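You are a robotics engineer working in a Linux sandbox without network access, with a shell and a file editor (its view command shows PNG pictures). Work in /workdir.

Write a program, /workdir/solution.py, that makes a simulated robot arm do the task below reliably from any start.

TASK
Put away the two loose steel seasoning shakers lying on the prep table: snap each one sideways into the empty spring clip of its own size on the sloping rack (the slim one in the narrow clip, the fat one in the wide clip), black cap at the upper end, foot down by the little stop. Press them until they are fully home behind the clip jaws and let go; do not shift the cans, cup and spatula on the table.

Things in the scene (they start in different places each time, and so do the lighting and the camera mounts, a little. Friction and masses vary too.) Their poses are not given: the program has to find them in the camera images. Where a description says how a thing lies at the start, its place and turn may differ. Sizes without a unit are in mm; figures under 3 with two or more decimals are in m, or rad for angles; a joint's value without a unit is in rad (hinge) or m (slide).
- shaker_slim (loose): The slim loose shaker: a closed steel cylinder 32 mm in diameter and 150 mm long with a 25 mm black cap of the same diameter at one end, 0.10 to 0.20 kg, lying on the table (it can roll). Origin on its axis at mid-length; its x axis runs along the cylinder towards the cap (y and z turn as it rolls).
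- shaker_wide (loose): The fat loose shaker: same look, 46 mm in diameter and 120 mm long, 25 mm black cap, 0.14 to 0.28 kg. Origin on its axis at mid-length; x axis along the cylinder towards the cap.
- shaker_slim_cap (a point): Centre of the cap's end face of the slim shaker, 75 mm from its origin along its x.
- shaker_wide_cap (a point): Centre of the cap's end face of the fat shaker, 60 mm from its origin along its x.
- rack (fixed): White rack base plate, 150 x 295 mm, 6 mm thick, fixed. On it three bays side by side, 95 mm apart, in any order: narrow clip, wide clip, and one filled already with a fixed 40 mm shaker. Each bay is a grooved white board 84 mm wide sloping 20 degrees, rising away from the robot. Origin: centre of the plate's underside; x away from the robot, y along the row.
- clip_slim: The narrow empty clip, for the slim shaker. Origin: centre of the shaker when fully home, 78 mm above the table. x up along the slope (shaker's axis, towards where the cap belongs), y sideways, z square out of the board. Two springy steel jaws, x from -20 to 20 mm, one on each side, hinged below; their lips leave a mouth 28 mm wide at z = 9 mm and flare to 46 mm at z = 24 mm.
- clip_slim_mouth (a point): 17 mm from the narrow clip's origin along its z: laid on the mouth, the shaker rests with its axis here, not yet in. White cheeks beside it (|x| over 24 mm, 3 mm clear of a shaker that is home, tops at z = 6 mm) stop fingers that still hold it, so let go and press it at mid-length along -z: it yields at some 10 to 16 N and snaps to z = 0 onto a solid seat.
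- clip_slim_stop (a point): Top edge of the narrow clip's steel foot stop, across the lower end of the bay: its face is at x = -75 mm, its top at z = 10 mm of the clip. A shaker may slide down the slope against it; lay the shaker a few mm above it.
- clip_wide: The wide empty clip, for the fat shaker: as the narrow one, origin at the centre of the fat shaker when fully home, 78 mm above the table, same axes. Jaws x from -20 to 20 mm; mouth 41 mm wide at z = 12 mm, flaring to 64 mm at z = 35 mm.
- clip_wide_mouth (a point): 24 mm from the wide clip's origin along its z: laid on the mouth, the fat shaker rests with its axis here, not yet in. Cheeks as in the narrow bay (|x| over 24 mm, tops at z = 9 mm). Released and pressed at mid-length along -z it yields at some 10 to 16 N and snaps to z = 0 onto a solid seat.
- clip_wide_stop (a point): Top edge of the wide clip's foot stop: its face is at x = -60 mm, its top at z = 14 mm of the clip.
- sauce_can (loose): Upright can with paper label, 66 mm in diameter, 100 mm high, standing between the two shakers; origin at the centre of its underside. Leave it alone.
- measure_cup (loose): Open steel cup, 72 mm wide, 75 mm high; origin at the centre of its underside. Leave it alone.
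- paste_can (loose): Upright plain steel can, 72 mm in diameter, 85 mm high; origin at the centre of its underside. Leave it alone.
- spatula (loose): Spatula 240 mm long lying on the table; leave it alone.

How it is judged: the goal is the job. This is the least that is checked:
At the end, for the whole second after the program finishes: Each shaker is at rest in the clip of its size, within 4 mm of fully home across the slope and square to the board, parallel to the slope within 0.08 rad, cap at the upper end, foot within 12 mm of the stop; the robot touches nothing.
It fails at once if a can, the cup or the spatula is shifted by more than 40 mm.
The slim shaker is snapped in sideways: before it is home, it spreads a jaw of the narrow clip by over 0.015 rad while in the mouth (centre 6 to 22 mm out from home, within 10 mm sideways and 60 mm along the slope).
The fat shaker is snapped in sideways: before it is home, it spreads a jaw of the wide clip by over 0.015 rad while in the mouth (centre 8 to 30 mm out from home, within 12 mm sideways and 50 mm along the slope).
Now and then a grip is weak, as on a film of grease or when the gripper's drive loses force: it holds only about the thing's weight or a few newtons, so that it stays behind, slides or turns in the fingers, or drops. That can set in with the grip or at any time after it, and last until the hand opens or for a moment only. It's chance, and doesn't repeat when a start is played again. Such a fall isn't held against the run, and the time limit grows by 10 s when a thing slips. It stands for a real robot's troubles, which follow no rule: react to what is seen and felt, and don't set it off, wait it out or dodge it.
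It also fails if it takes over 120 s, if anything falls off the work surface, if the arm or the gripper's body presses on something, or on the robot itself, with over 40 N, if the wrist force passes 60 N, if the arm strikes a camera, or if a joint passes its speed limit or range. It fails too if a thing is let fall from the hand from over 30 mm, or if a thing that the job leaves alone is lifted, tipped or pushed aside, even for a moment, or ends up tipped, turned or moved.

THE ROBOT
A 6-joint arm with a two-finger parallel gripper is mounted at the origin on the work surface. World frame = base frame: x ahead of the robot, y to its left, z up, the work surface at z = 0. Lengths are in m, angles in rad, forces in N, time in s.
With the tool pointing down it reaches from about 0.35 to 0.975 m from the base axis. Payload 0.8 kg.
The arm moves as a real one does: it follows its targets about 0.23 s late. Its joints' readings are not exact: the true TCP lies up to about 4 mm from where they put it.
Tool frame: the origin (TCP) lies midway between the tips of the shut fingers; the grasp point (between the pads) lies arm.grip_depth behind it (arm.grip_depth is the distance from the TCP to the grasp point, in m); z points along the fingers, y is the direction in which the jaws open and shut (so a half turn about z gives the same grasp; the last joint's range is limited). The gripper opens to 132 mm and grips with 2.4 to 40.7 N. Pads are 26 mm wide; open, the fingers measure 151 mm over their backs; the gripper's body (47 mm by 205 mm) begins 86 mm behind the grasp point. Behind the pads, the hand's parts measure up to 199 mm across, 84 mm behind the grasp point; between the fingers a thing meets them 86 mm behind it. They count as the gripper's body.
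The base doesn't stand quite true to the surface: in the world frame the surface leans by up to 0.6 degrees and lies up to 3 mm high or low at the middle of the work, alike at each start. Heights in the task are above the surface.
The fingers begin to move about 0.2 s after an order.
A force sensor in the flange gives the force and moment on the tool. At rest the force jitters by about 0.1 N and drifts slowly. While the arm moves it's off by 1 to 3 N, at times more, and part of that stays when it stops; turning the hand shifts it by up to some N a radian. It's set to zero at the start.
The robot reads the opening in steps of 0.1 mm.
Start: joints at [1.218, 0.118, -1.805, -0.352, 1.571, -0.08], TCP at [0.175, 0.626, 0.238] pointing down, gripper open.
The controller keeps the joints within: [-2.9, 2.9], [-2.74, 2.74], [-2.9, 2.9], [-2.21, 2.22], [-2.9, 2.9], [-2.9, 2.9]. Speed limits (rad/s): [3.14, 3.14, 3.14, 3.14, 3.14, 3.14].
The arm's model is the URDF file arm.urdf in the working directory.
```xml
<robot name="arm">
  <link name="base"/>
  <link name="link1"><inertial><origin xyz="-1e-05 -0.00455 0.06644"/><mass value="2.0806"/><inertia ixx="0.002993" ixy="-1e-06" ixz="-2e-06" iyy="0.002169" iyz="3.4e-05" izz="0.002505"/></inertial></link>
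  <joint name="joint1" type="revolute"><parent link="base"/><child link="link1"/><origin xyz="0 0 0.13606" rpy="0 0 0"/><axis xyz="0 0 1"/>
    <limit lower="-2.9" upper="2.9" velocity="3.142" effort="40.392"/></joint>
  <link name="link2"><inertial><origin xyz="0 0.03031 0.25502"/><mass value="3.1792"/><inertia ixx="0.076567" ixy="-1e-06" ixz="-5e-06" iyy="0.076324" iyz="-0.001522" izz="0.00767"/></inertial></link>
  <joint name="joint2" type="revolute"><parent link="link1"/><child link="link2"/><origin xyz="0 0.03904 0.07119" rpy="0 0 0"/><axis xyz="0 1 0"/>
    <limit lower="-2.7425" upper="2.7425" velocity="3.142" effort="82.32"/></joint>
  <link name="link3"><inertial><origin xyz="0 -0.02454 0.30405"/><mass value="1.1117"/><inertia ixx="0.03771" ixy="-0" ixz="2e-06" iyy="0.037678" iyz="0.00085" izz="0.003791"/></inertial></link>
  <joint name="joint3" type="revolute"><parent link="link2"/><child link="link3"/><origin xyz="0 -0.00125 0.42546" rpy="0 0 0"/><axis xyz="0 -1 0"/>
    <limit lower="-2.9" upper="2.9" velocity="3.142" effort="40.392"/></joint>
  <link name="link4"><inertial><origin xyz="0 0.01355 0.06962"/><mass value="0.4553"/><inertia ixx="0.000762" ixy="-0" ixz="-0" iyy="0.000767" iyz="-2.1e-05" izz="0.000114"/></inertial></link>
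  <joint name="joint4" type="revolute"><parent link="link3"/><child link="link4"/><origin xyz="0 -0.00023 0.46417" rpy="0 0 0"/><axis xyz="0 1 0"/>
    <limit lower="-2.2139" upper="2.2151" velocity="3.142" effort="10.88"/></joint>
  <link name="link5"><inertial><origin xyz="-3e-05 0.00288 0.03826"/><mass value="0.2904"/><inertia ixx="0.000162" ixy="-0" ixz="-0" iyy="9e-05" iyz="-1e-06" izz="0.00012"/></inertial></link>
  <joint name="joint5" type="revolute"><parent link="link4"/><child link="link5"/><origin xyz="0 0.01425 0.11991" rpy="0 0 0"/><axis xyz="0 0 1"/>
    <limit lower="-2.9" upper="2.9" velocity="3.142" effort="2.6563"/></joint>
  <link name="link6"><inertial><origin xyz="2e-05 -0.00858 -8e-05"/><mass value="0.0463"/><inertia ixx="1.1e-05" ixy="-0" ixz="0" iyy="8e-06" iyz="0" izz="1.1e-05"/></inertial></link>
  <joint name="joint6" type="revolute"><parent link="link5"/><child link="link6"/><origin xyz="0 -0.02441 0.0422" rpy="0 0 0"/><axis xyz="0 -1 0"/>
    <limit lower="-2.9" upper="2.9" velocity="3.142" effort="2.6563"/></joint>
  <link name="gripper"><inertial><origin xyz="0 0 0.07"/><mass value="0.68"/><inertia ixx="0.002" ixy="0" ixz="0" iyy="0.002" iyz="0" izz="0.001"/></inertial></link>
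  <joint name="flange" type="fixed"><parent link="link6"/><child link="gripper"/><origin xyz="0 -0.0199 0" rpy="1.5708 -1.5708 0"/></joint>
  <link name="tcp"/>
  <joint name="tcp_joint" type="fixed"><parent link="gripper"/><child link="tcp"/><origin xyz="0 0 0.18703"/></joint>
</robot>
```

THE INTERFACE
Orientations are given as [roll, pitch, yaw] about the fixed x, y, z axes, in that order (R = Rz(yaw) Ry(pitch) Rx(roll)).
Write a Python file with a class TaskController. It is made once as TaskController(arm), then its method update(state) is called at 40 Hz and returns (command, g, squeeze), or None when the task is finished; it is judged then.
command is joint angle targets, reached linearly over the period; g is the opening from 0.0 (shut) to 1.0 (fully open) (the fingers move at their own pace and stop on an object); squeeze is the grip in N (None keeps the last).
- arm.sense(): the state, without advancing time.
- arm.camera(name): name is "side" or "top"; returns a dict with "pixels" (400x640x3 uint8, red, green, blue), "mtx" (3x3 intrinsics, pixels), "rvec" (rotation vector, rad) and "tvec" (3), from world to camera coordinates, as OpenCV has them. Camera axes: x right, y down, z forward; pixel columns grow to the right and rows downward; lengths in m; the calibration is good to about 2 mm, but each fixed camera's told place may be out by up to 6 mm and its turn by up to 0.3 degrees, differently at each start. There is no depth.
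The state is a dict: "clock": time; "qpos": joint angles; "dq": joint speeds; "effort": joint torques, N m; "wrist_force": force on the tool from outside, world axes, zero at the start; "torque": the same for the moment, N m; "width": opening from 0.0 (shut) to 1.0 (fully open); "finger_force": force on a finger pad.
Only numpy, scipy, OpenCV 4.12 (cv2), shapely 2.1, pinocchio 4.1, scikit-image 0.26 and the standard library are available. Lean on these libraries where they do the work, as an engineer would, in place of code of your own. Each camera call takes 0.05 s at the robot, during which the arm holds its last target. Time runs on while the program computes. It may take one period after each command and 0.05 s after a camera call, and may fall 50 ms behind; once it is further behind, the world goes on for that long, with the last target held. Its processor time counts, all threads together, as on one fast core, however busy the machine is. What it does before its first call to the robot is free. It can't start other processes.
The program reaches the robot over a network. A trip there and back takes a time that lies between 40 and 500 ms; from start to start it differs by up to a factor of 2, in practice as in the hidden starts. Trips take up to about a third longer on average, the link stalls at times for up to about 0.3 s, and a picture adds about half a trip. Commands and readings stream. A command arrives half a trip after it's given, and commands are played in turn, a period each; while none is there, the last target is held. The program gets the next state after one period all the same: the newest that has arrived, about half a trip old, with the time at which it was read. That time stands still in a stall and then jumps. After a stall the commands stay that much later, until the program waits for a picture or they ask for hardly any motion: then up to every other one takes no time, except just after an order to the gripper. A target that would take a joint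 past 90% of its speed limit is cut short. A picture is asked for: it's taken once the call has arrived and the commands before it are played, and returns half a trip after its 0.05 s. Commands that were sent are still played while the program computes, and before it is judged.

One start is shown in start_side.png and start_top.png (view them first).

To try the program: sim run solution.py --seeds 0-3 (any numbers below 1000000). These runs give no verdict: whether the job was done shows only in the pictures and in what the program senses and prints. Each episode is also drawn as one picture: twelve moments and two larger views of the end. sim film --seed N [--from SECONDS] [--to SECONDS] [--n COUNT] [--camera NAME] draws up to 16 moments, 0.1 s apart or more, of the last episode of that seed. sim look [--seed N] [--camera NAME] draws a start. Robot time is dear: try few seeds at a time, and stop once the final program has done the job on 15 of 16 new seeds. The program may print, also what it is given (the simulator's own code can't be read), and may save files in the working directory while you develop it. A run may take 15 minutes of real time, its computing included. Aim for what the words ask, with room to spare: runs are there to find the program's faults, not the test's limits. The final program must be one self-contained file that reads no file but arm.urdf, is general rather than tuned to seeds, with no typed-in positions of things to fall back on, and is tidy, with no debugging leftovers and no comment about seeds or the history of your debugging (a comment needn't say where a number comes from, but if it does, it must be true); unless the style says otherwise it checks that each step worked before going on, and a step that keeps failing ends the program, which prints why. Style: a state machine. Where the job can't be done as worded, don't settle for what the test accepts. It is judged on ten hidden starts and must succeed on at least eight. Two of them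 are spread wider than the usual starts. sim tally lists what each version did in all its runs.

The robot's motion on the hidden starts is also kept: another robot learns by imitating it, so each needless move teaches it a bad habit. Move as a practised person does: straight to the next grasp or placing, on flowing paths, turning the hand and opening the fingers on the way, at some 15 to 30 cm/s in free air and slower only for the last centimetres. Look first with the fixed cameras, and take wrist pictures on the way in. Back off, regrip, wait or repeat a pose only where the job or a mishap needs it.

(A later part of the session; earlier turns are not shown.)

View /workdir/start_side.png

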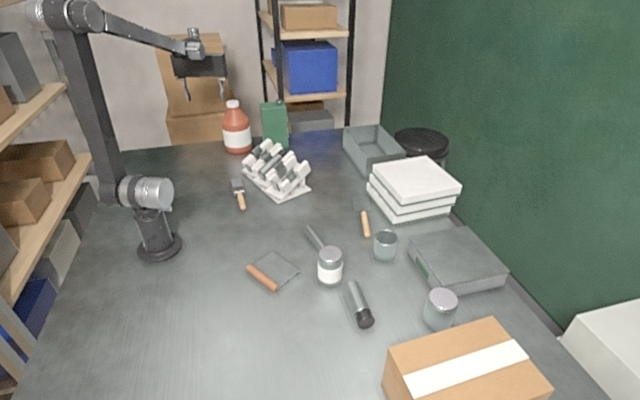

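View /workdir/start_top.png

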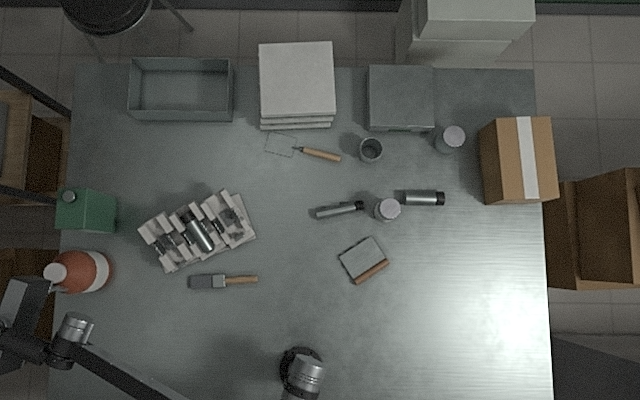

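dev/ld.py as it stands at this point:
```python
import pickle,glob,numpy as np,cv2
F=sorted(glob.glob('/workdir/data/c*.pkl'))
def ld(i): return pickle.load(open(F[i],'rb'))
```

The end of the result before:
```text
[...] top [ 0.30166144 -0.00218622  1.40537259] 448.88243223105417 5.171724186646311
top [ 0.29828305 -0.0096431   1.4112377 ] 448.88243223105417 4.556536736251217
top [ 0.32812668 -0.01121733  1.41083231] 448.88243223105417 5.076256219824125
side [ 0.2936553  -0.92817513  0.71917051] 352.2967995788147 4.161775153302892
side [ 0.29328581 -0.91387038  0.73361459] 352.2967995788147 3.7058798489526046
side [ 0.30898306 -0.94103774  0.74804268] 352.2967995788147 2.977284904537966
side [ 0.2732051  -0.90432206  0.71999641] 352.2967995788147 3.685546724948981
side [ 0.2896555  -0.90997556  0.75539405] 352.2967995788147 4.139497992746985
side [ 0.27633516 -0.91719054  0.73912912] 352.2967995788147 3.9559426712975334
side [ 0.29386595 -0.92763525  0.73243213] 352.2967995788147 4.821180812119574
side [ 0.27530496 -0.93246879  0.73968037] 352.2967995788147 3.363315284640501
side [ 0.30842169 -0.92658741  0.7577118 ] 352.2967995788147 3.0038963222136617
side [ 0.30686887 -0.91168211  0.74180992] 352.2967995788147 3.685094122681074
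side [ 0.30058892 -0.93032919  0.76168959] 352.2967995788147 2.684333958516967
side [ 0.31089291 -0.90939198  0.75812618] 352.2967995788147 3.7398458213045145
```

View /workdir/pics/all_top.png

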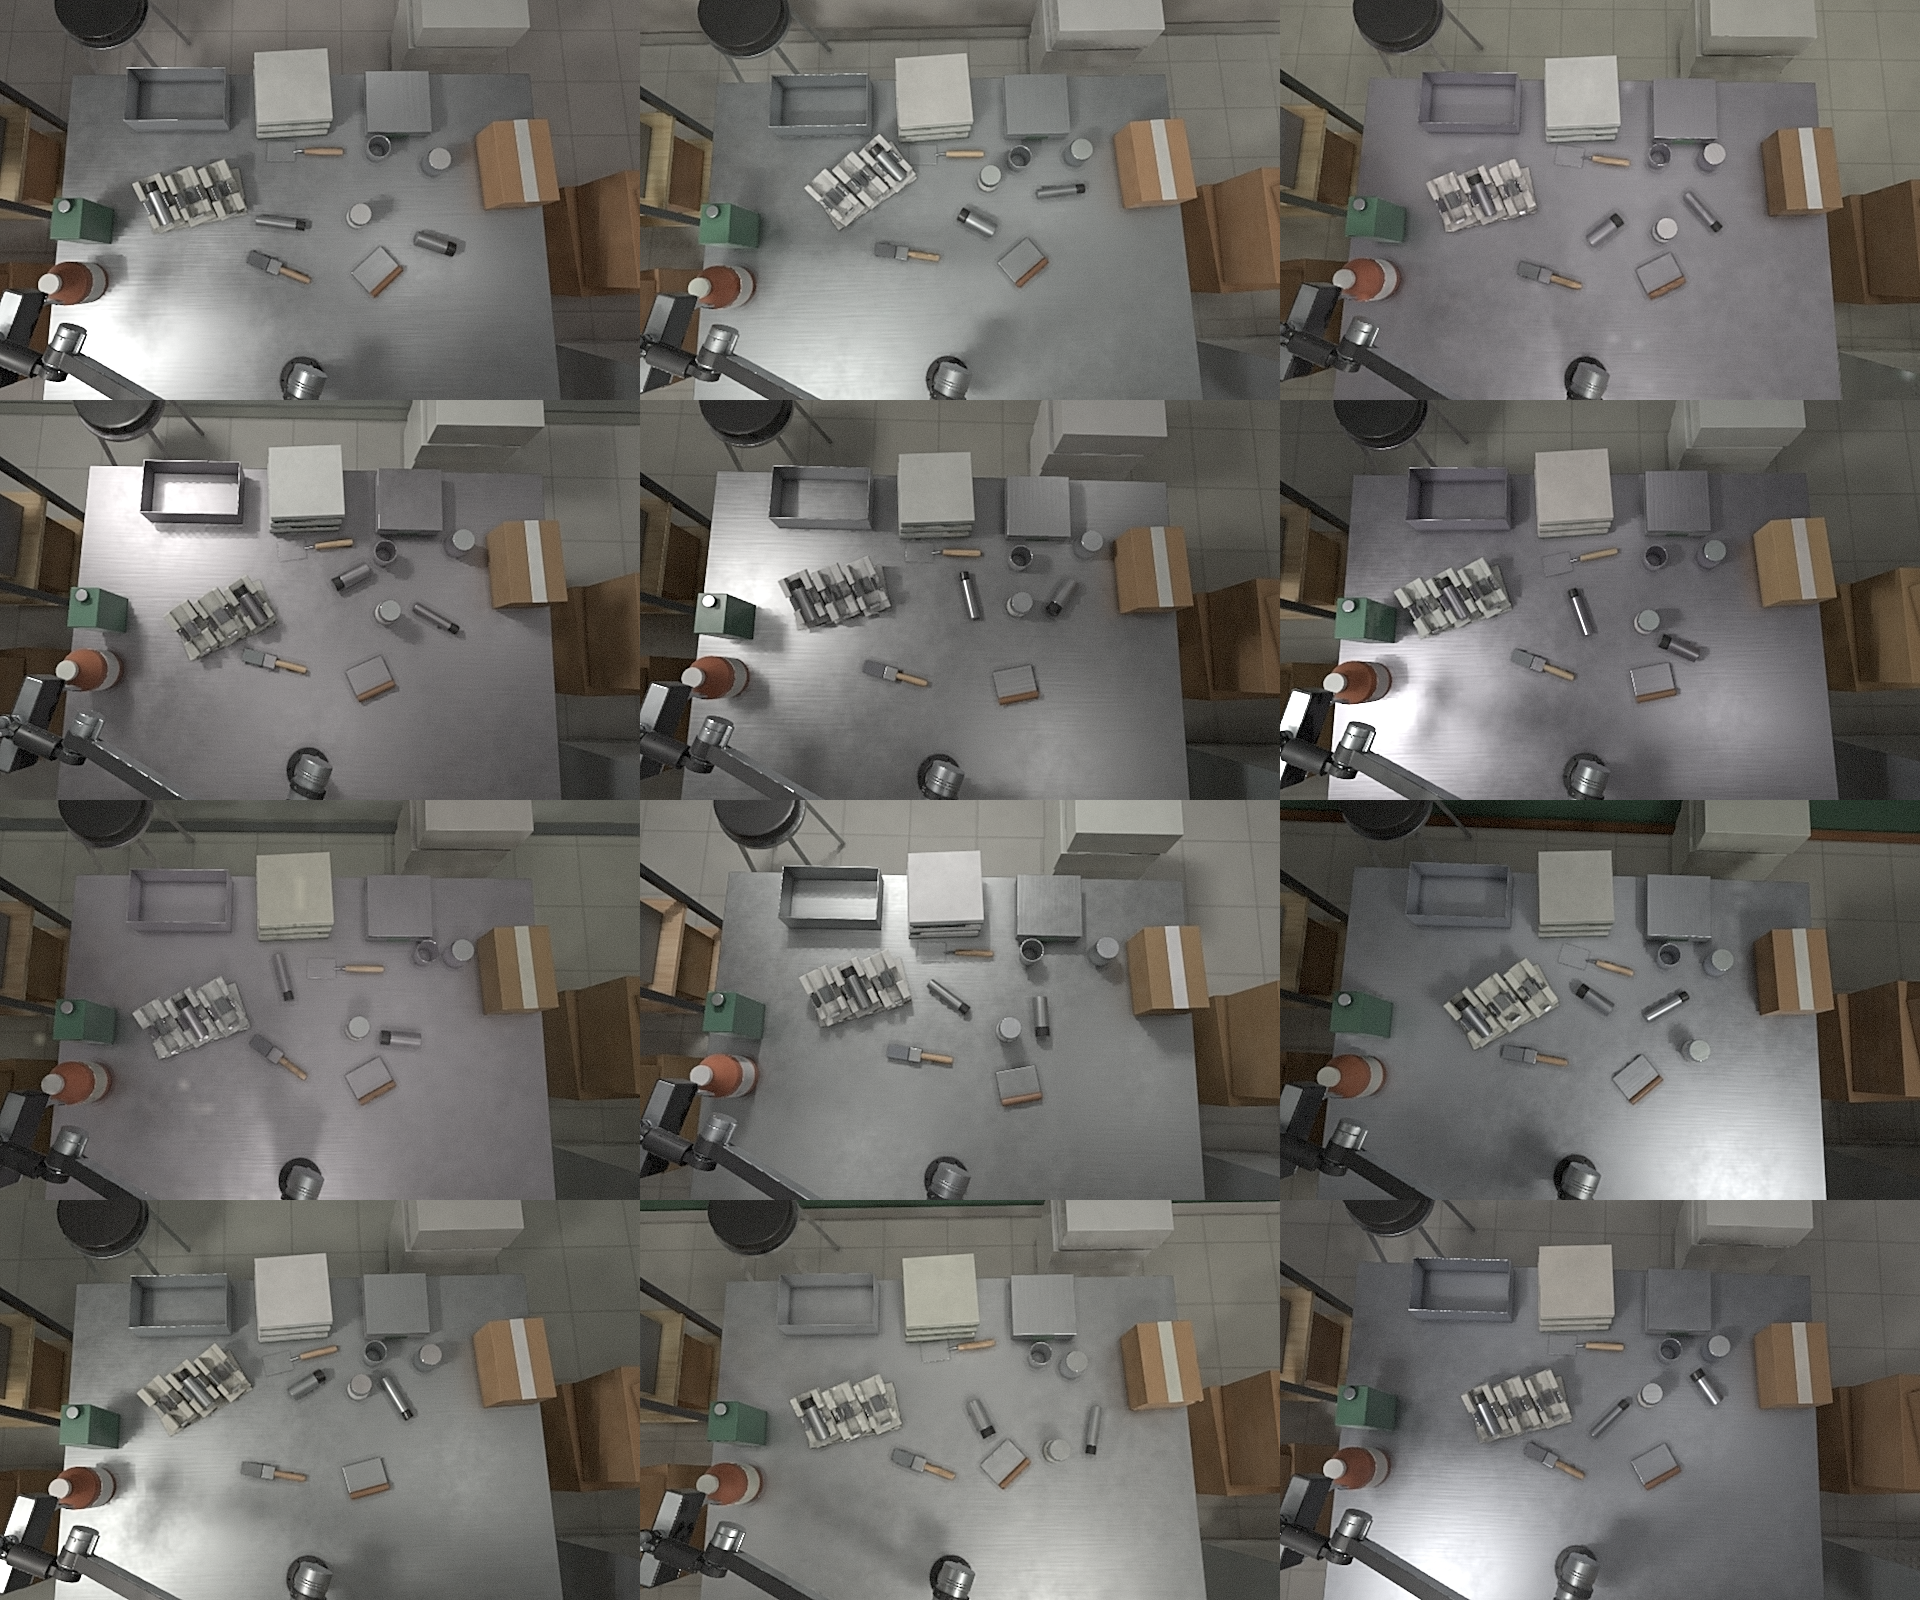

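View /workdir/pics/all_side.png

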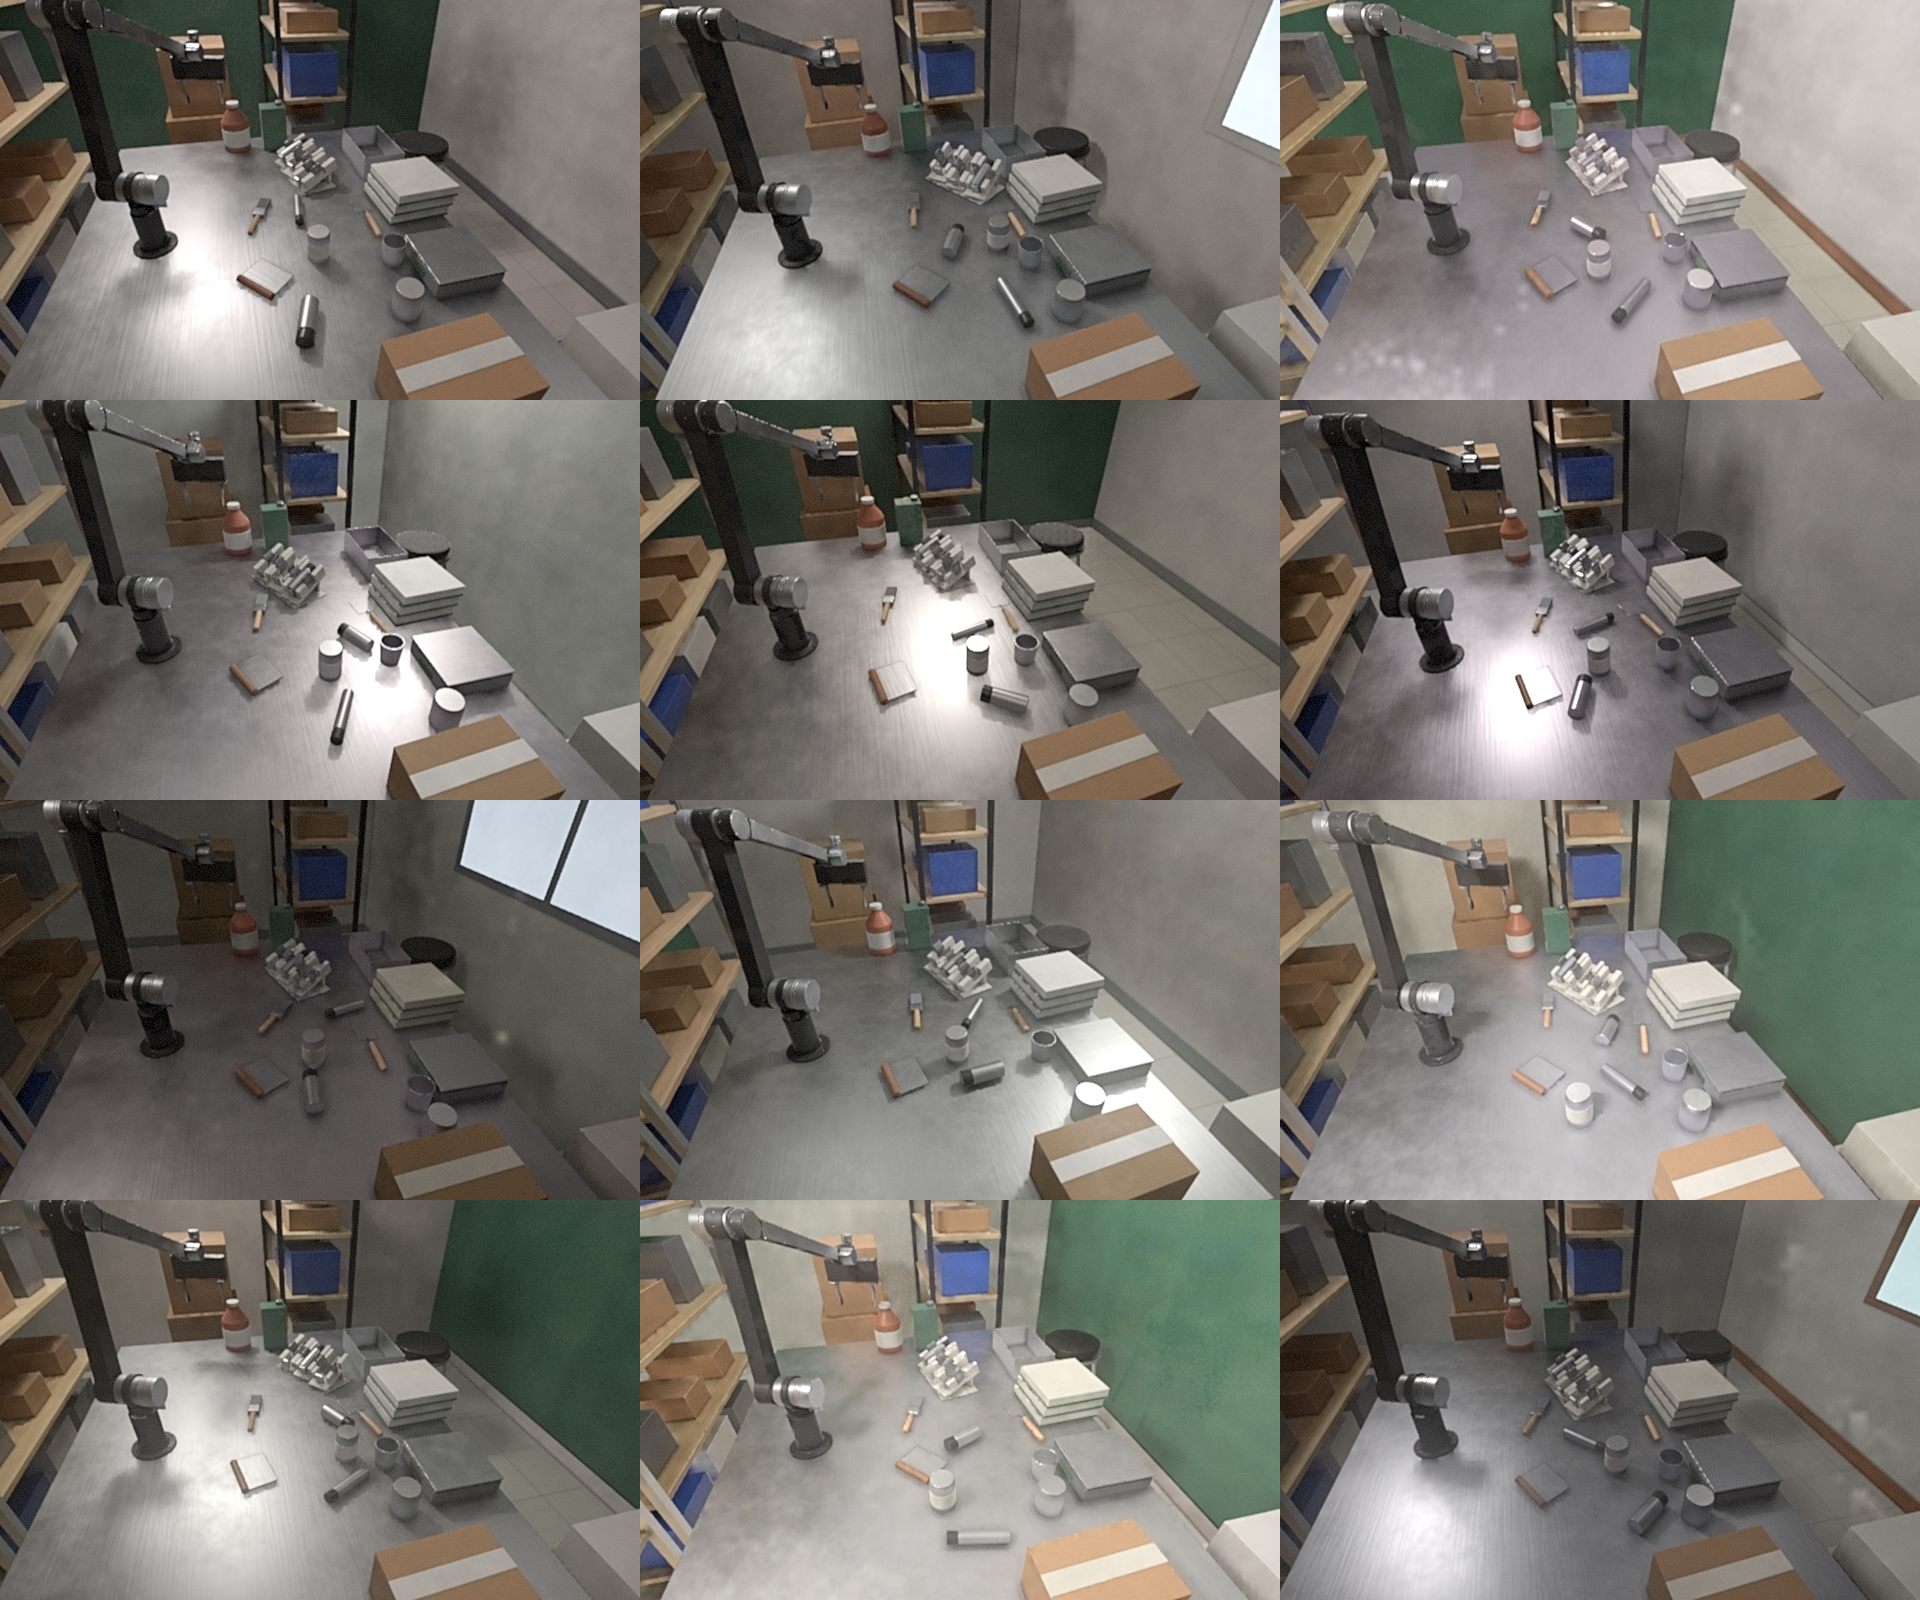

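```bash
cd /workdir/dev; python -c "
from ld import *
cs=[(192,195),(222,182),(200,195),(222,218),(195,195),(176,197),(190,218),(216,190),(222,205),(196,188),(206,210),(238,205)]
ims=[]
for i in range(12):
  d=ld(i);im=((d['top0']['pixels']*1.+d['top1']['pixels'])/2).astype('u1')[...,::-1];x,y=cs[i]
  ims.append(cv2.resize(im[y-55:y+55,x-68:x+68],None,fx=7,fy=7,interpolation=cv2.INTER_CUBIC))
cv2.imwrite('../pics/a.png',np.vstack([np.hstack([ims[a],ims[b]]) for a,b in ((0,2),(6,10))]))
cs=[(305,165),(328,172),(318,165),(287,177),(305,160),(300,162),(298,170),(318,168),(308,182),(315,163),(308,167),(300,182)]
ims=[]
for i in range(12):
  d=ld(i);im=((d['side0']['pixels']*1.+d['side1']['pixels'])/2).astype('u1')[...,::-1];x,y=cs[i]
  ims.append(cv2.resize(im[y-40:y+40,x-48:x+48],None,fx=7,fy=7,interpolation=cv2.INTER_CUBIC))
cv2.imwrite('../pics/b.png',np.vstack([np.hstack([ims[a] for a in r]) for r in ((0,1,2),(3,8,10))]))
"
```

View /workdir/pics/a.png

View /workdir/pics/b.png

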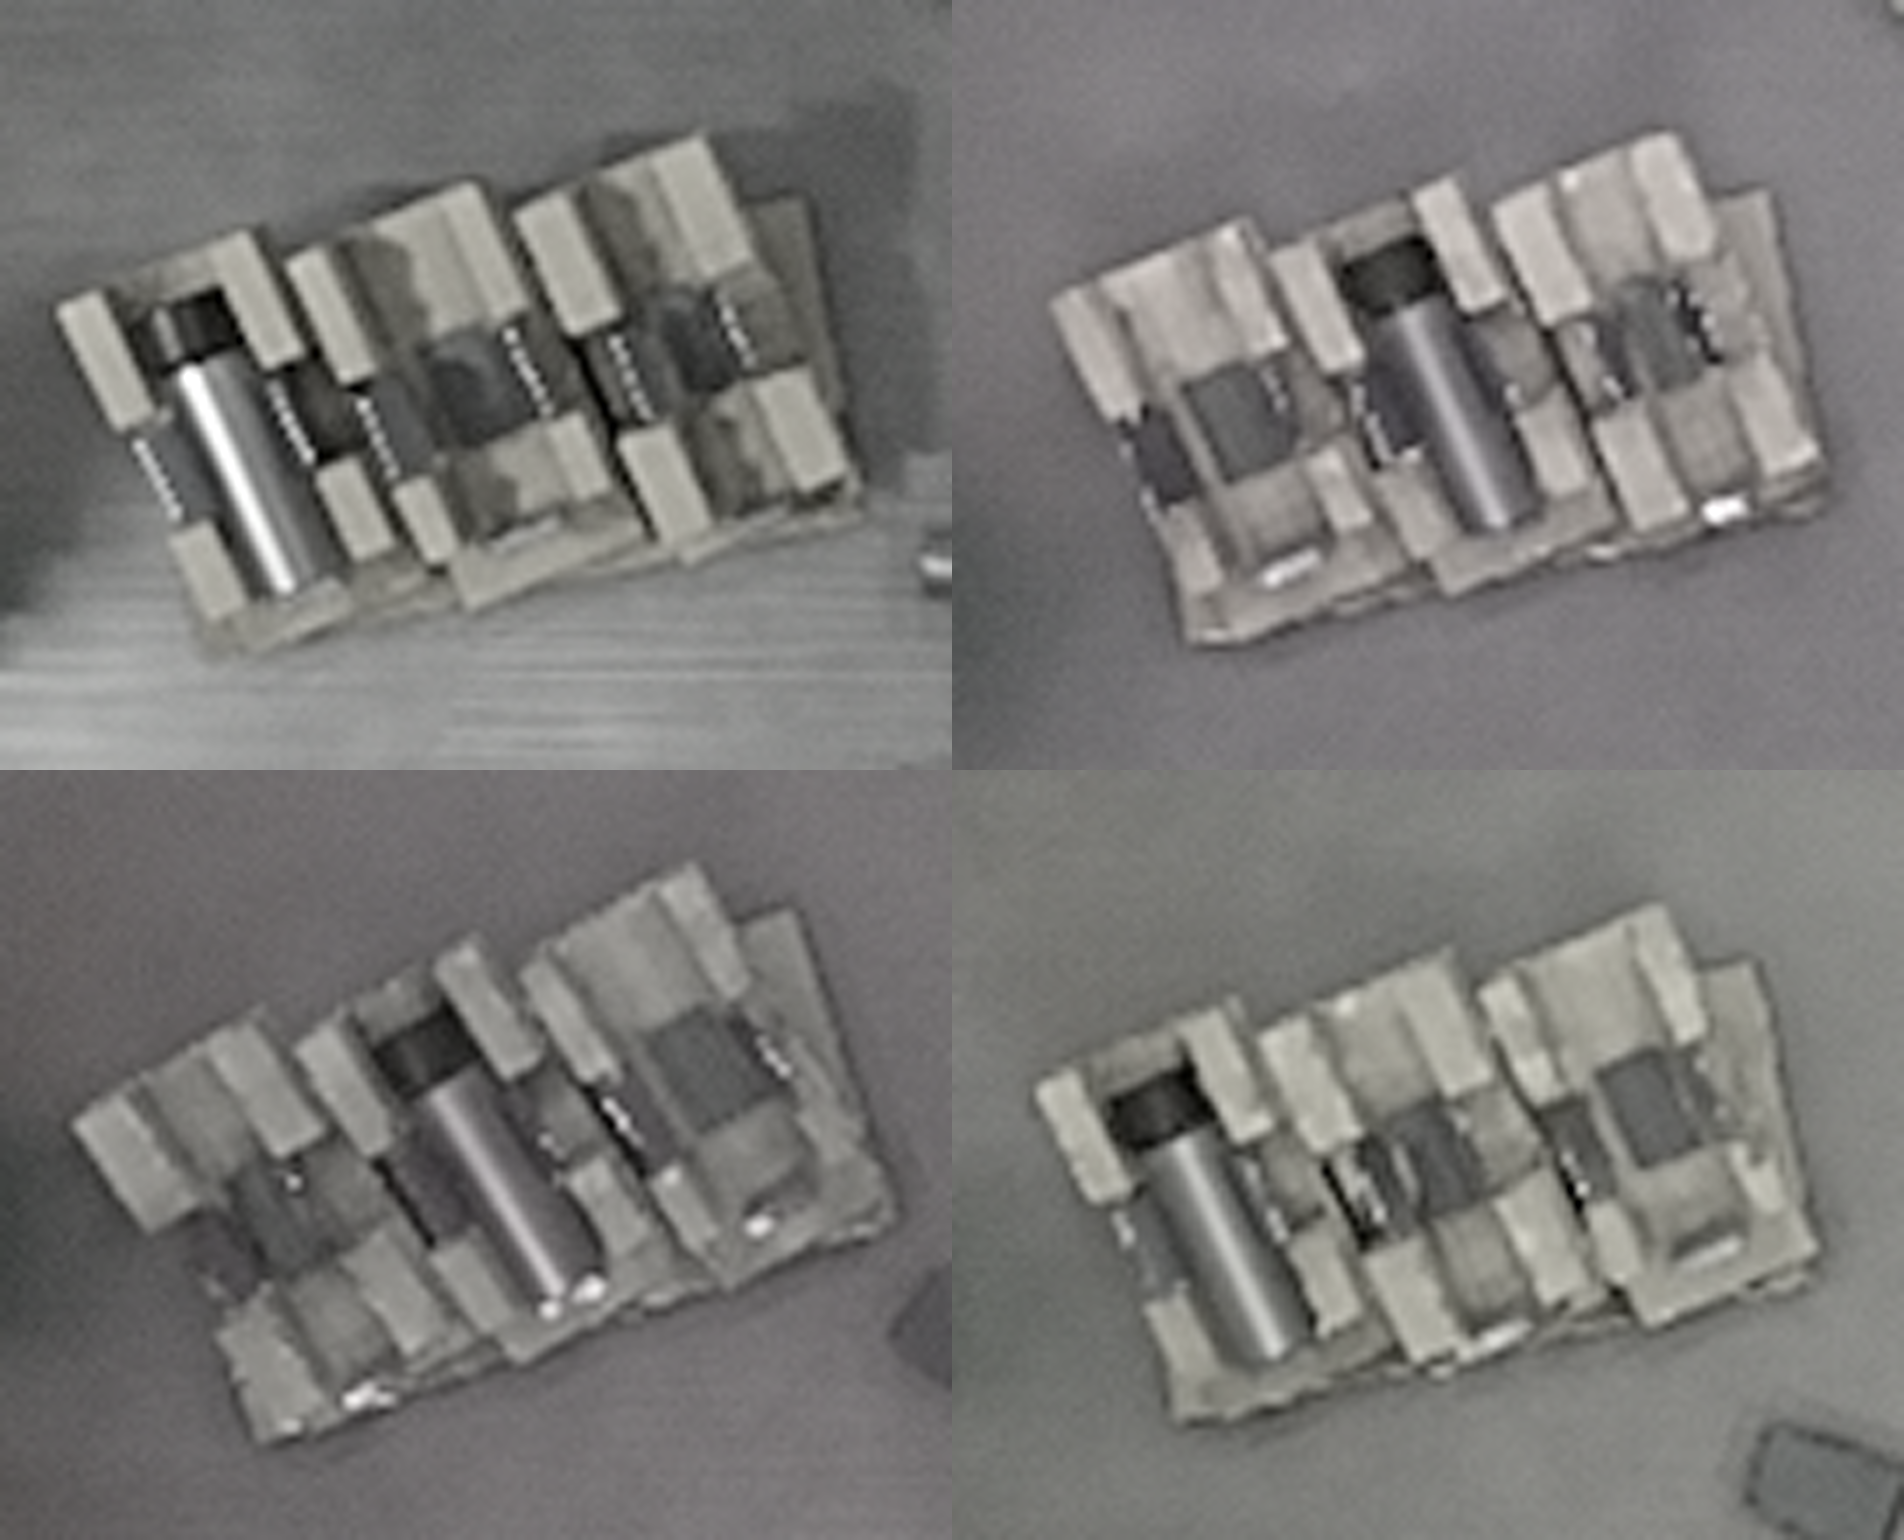

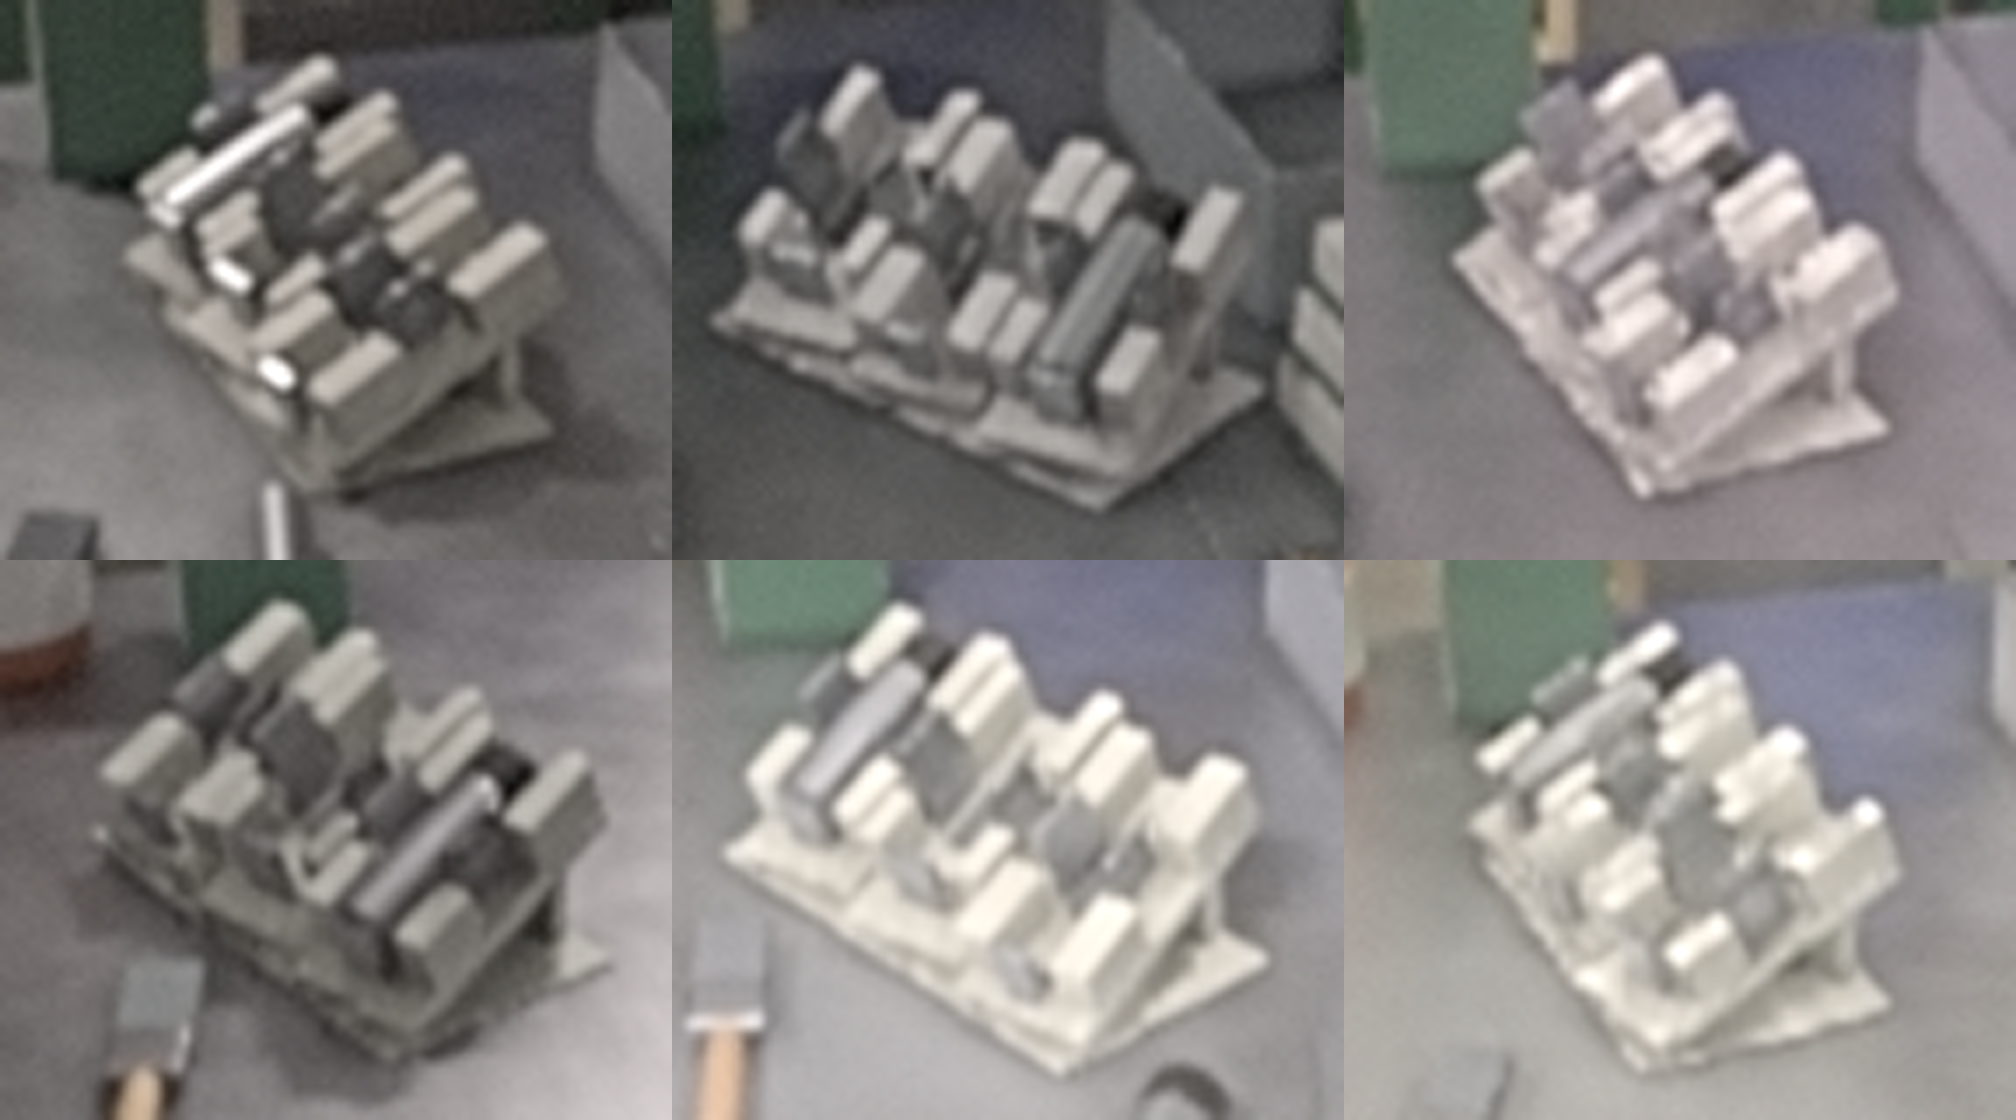

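```bash
cd /workdir/dev; cat >> ld.py <<'E'
def cam(d,n):
    c=dict(d[n+'0']); c['R']=cv2.Rodrigues(np.array(c['rvec']))[0]; return c
def proj(c,P):
    q=(np.asarray(P)@c['R'].T+c['tvec'])@c['mtx'].T; return q[...,:2]/q[...,2:]
E
python -c "
from ld import *
ims=[]
for i in (0,3,4,5,6,7,9,10,11):
  im=ld(i)['top0']['pixels'][...,::-1]
  ims.append(cv2.resize(im[130:280,255:475],None,fx=3,fy=3,interpolation=cv2.INTER_CUBIC))
cv2.imwrite('../pics/a.png',np.vstack([np.hstack(ims[r*3:r*3+3]) for r in range(3)]))
ims=[]
for n in ('top','side'):
 for i in range(12):
  c=cam(ld(i),n);u=proj(c,[0,0,0]);k=6
  M=np.array([[k,0,160-k*u[0]],[0,k,(160 if n=='top' else 200)-k*u[1]]]);im=cv2.warpAffine((255*(c['pixels'][...,::-1]/255.)**.6).astype('u1'),M,(320,320),flags=cv2.INTER_CUBIC)
  a=np.linspace(0,6.28,30);p=proj(c,np.c_[.065*np.cos(a),.065*np.sin(a),0*a])@M[:,:2].T+M[:,2]
  for q in p: cv2.circle(im,tuple(q.round().astype(int)),1,(0,0,255),-1)
  ims.append(im)
cv2.imwrite('../pics/b.png',np.vstack([np.hstack(ims[r*6:r*6+6]) for r in range(4)]))
"
```

View /workdir/pics/a.png

View /workdir/pics/b.png

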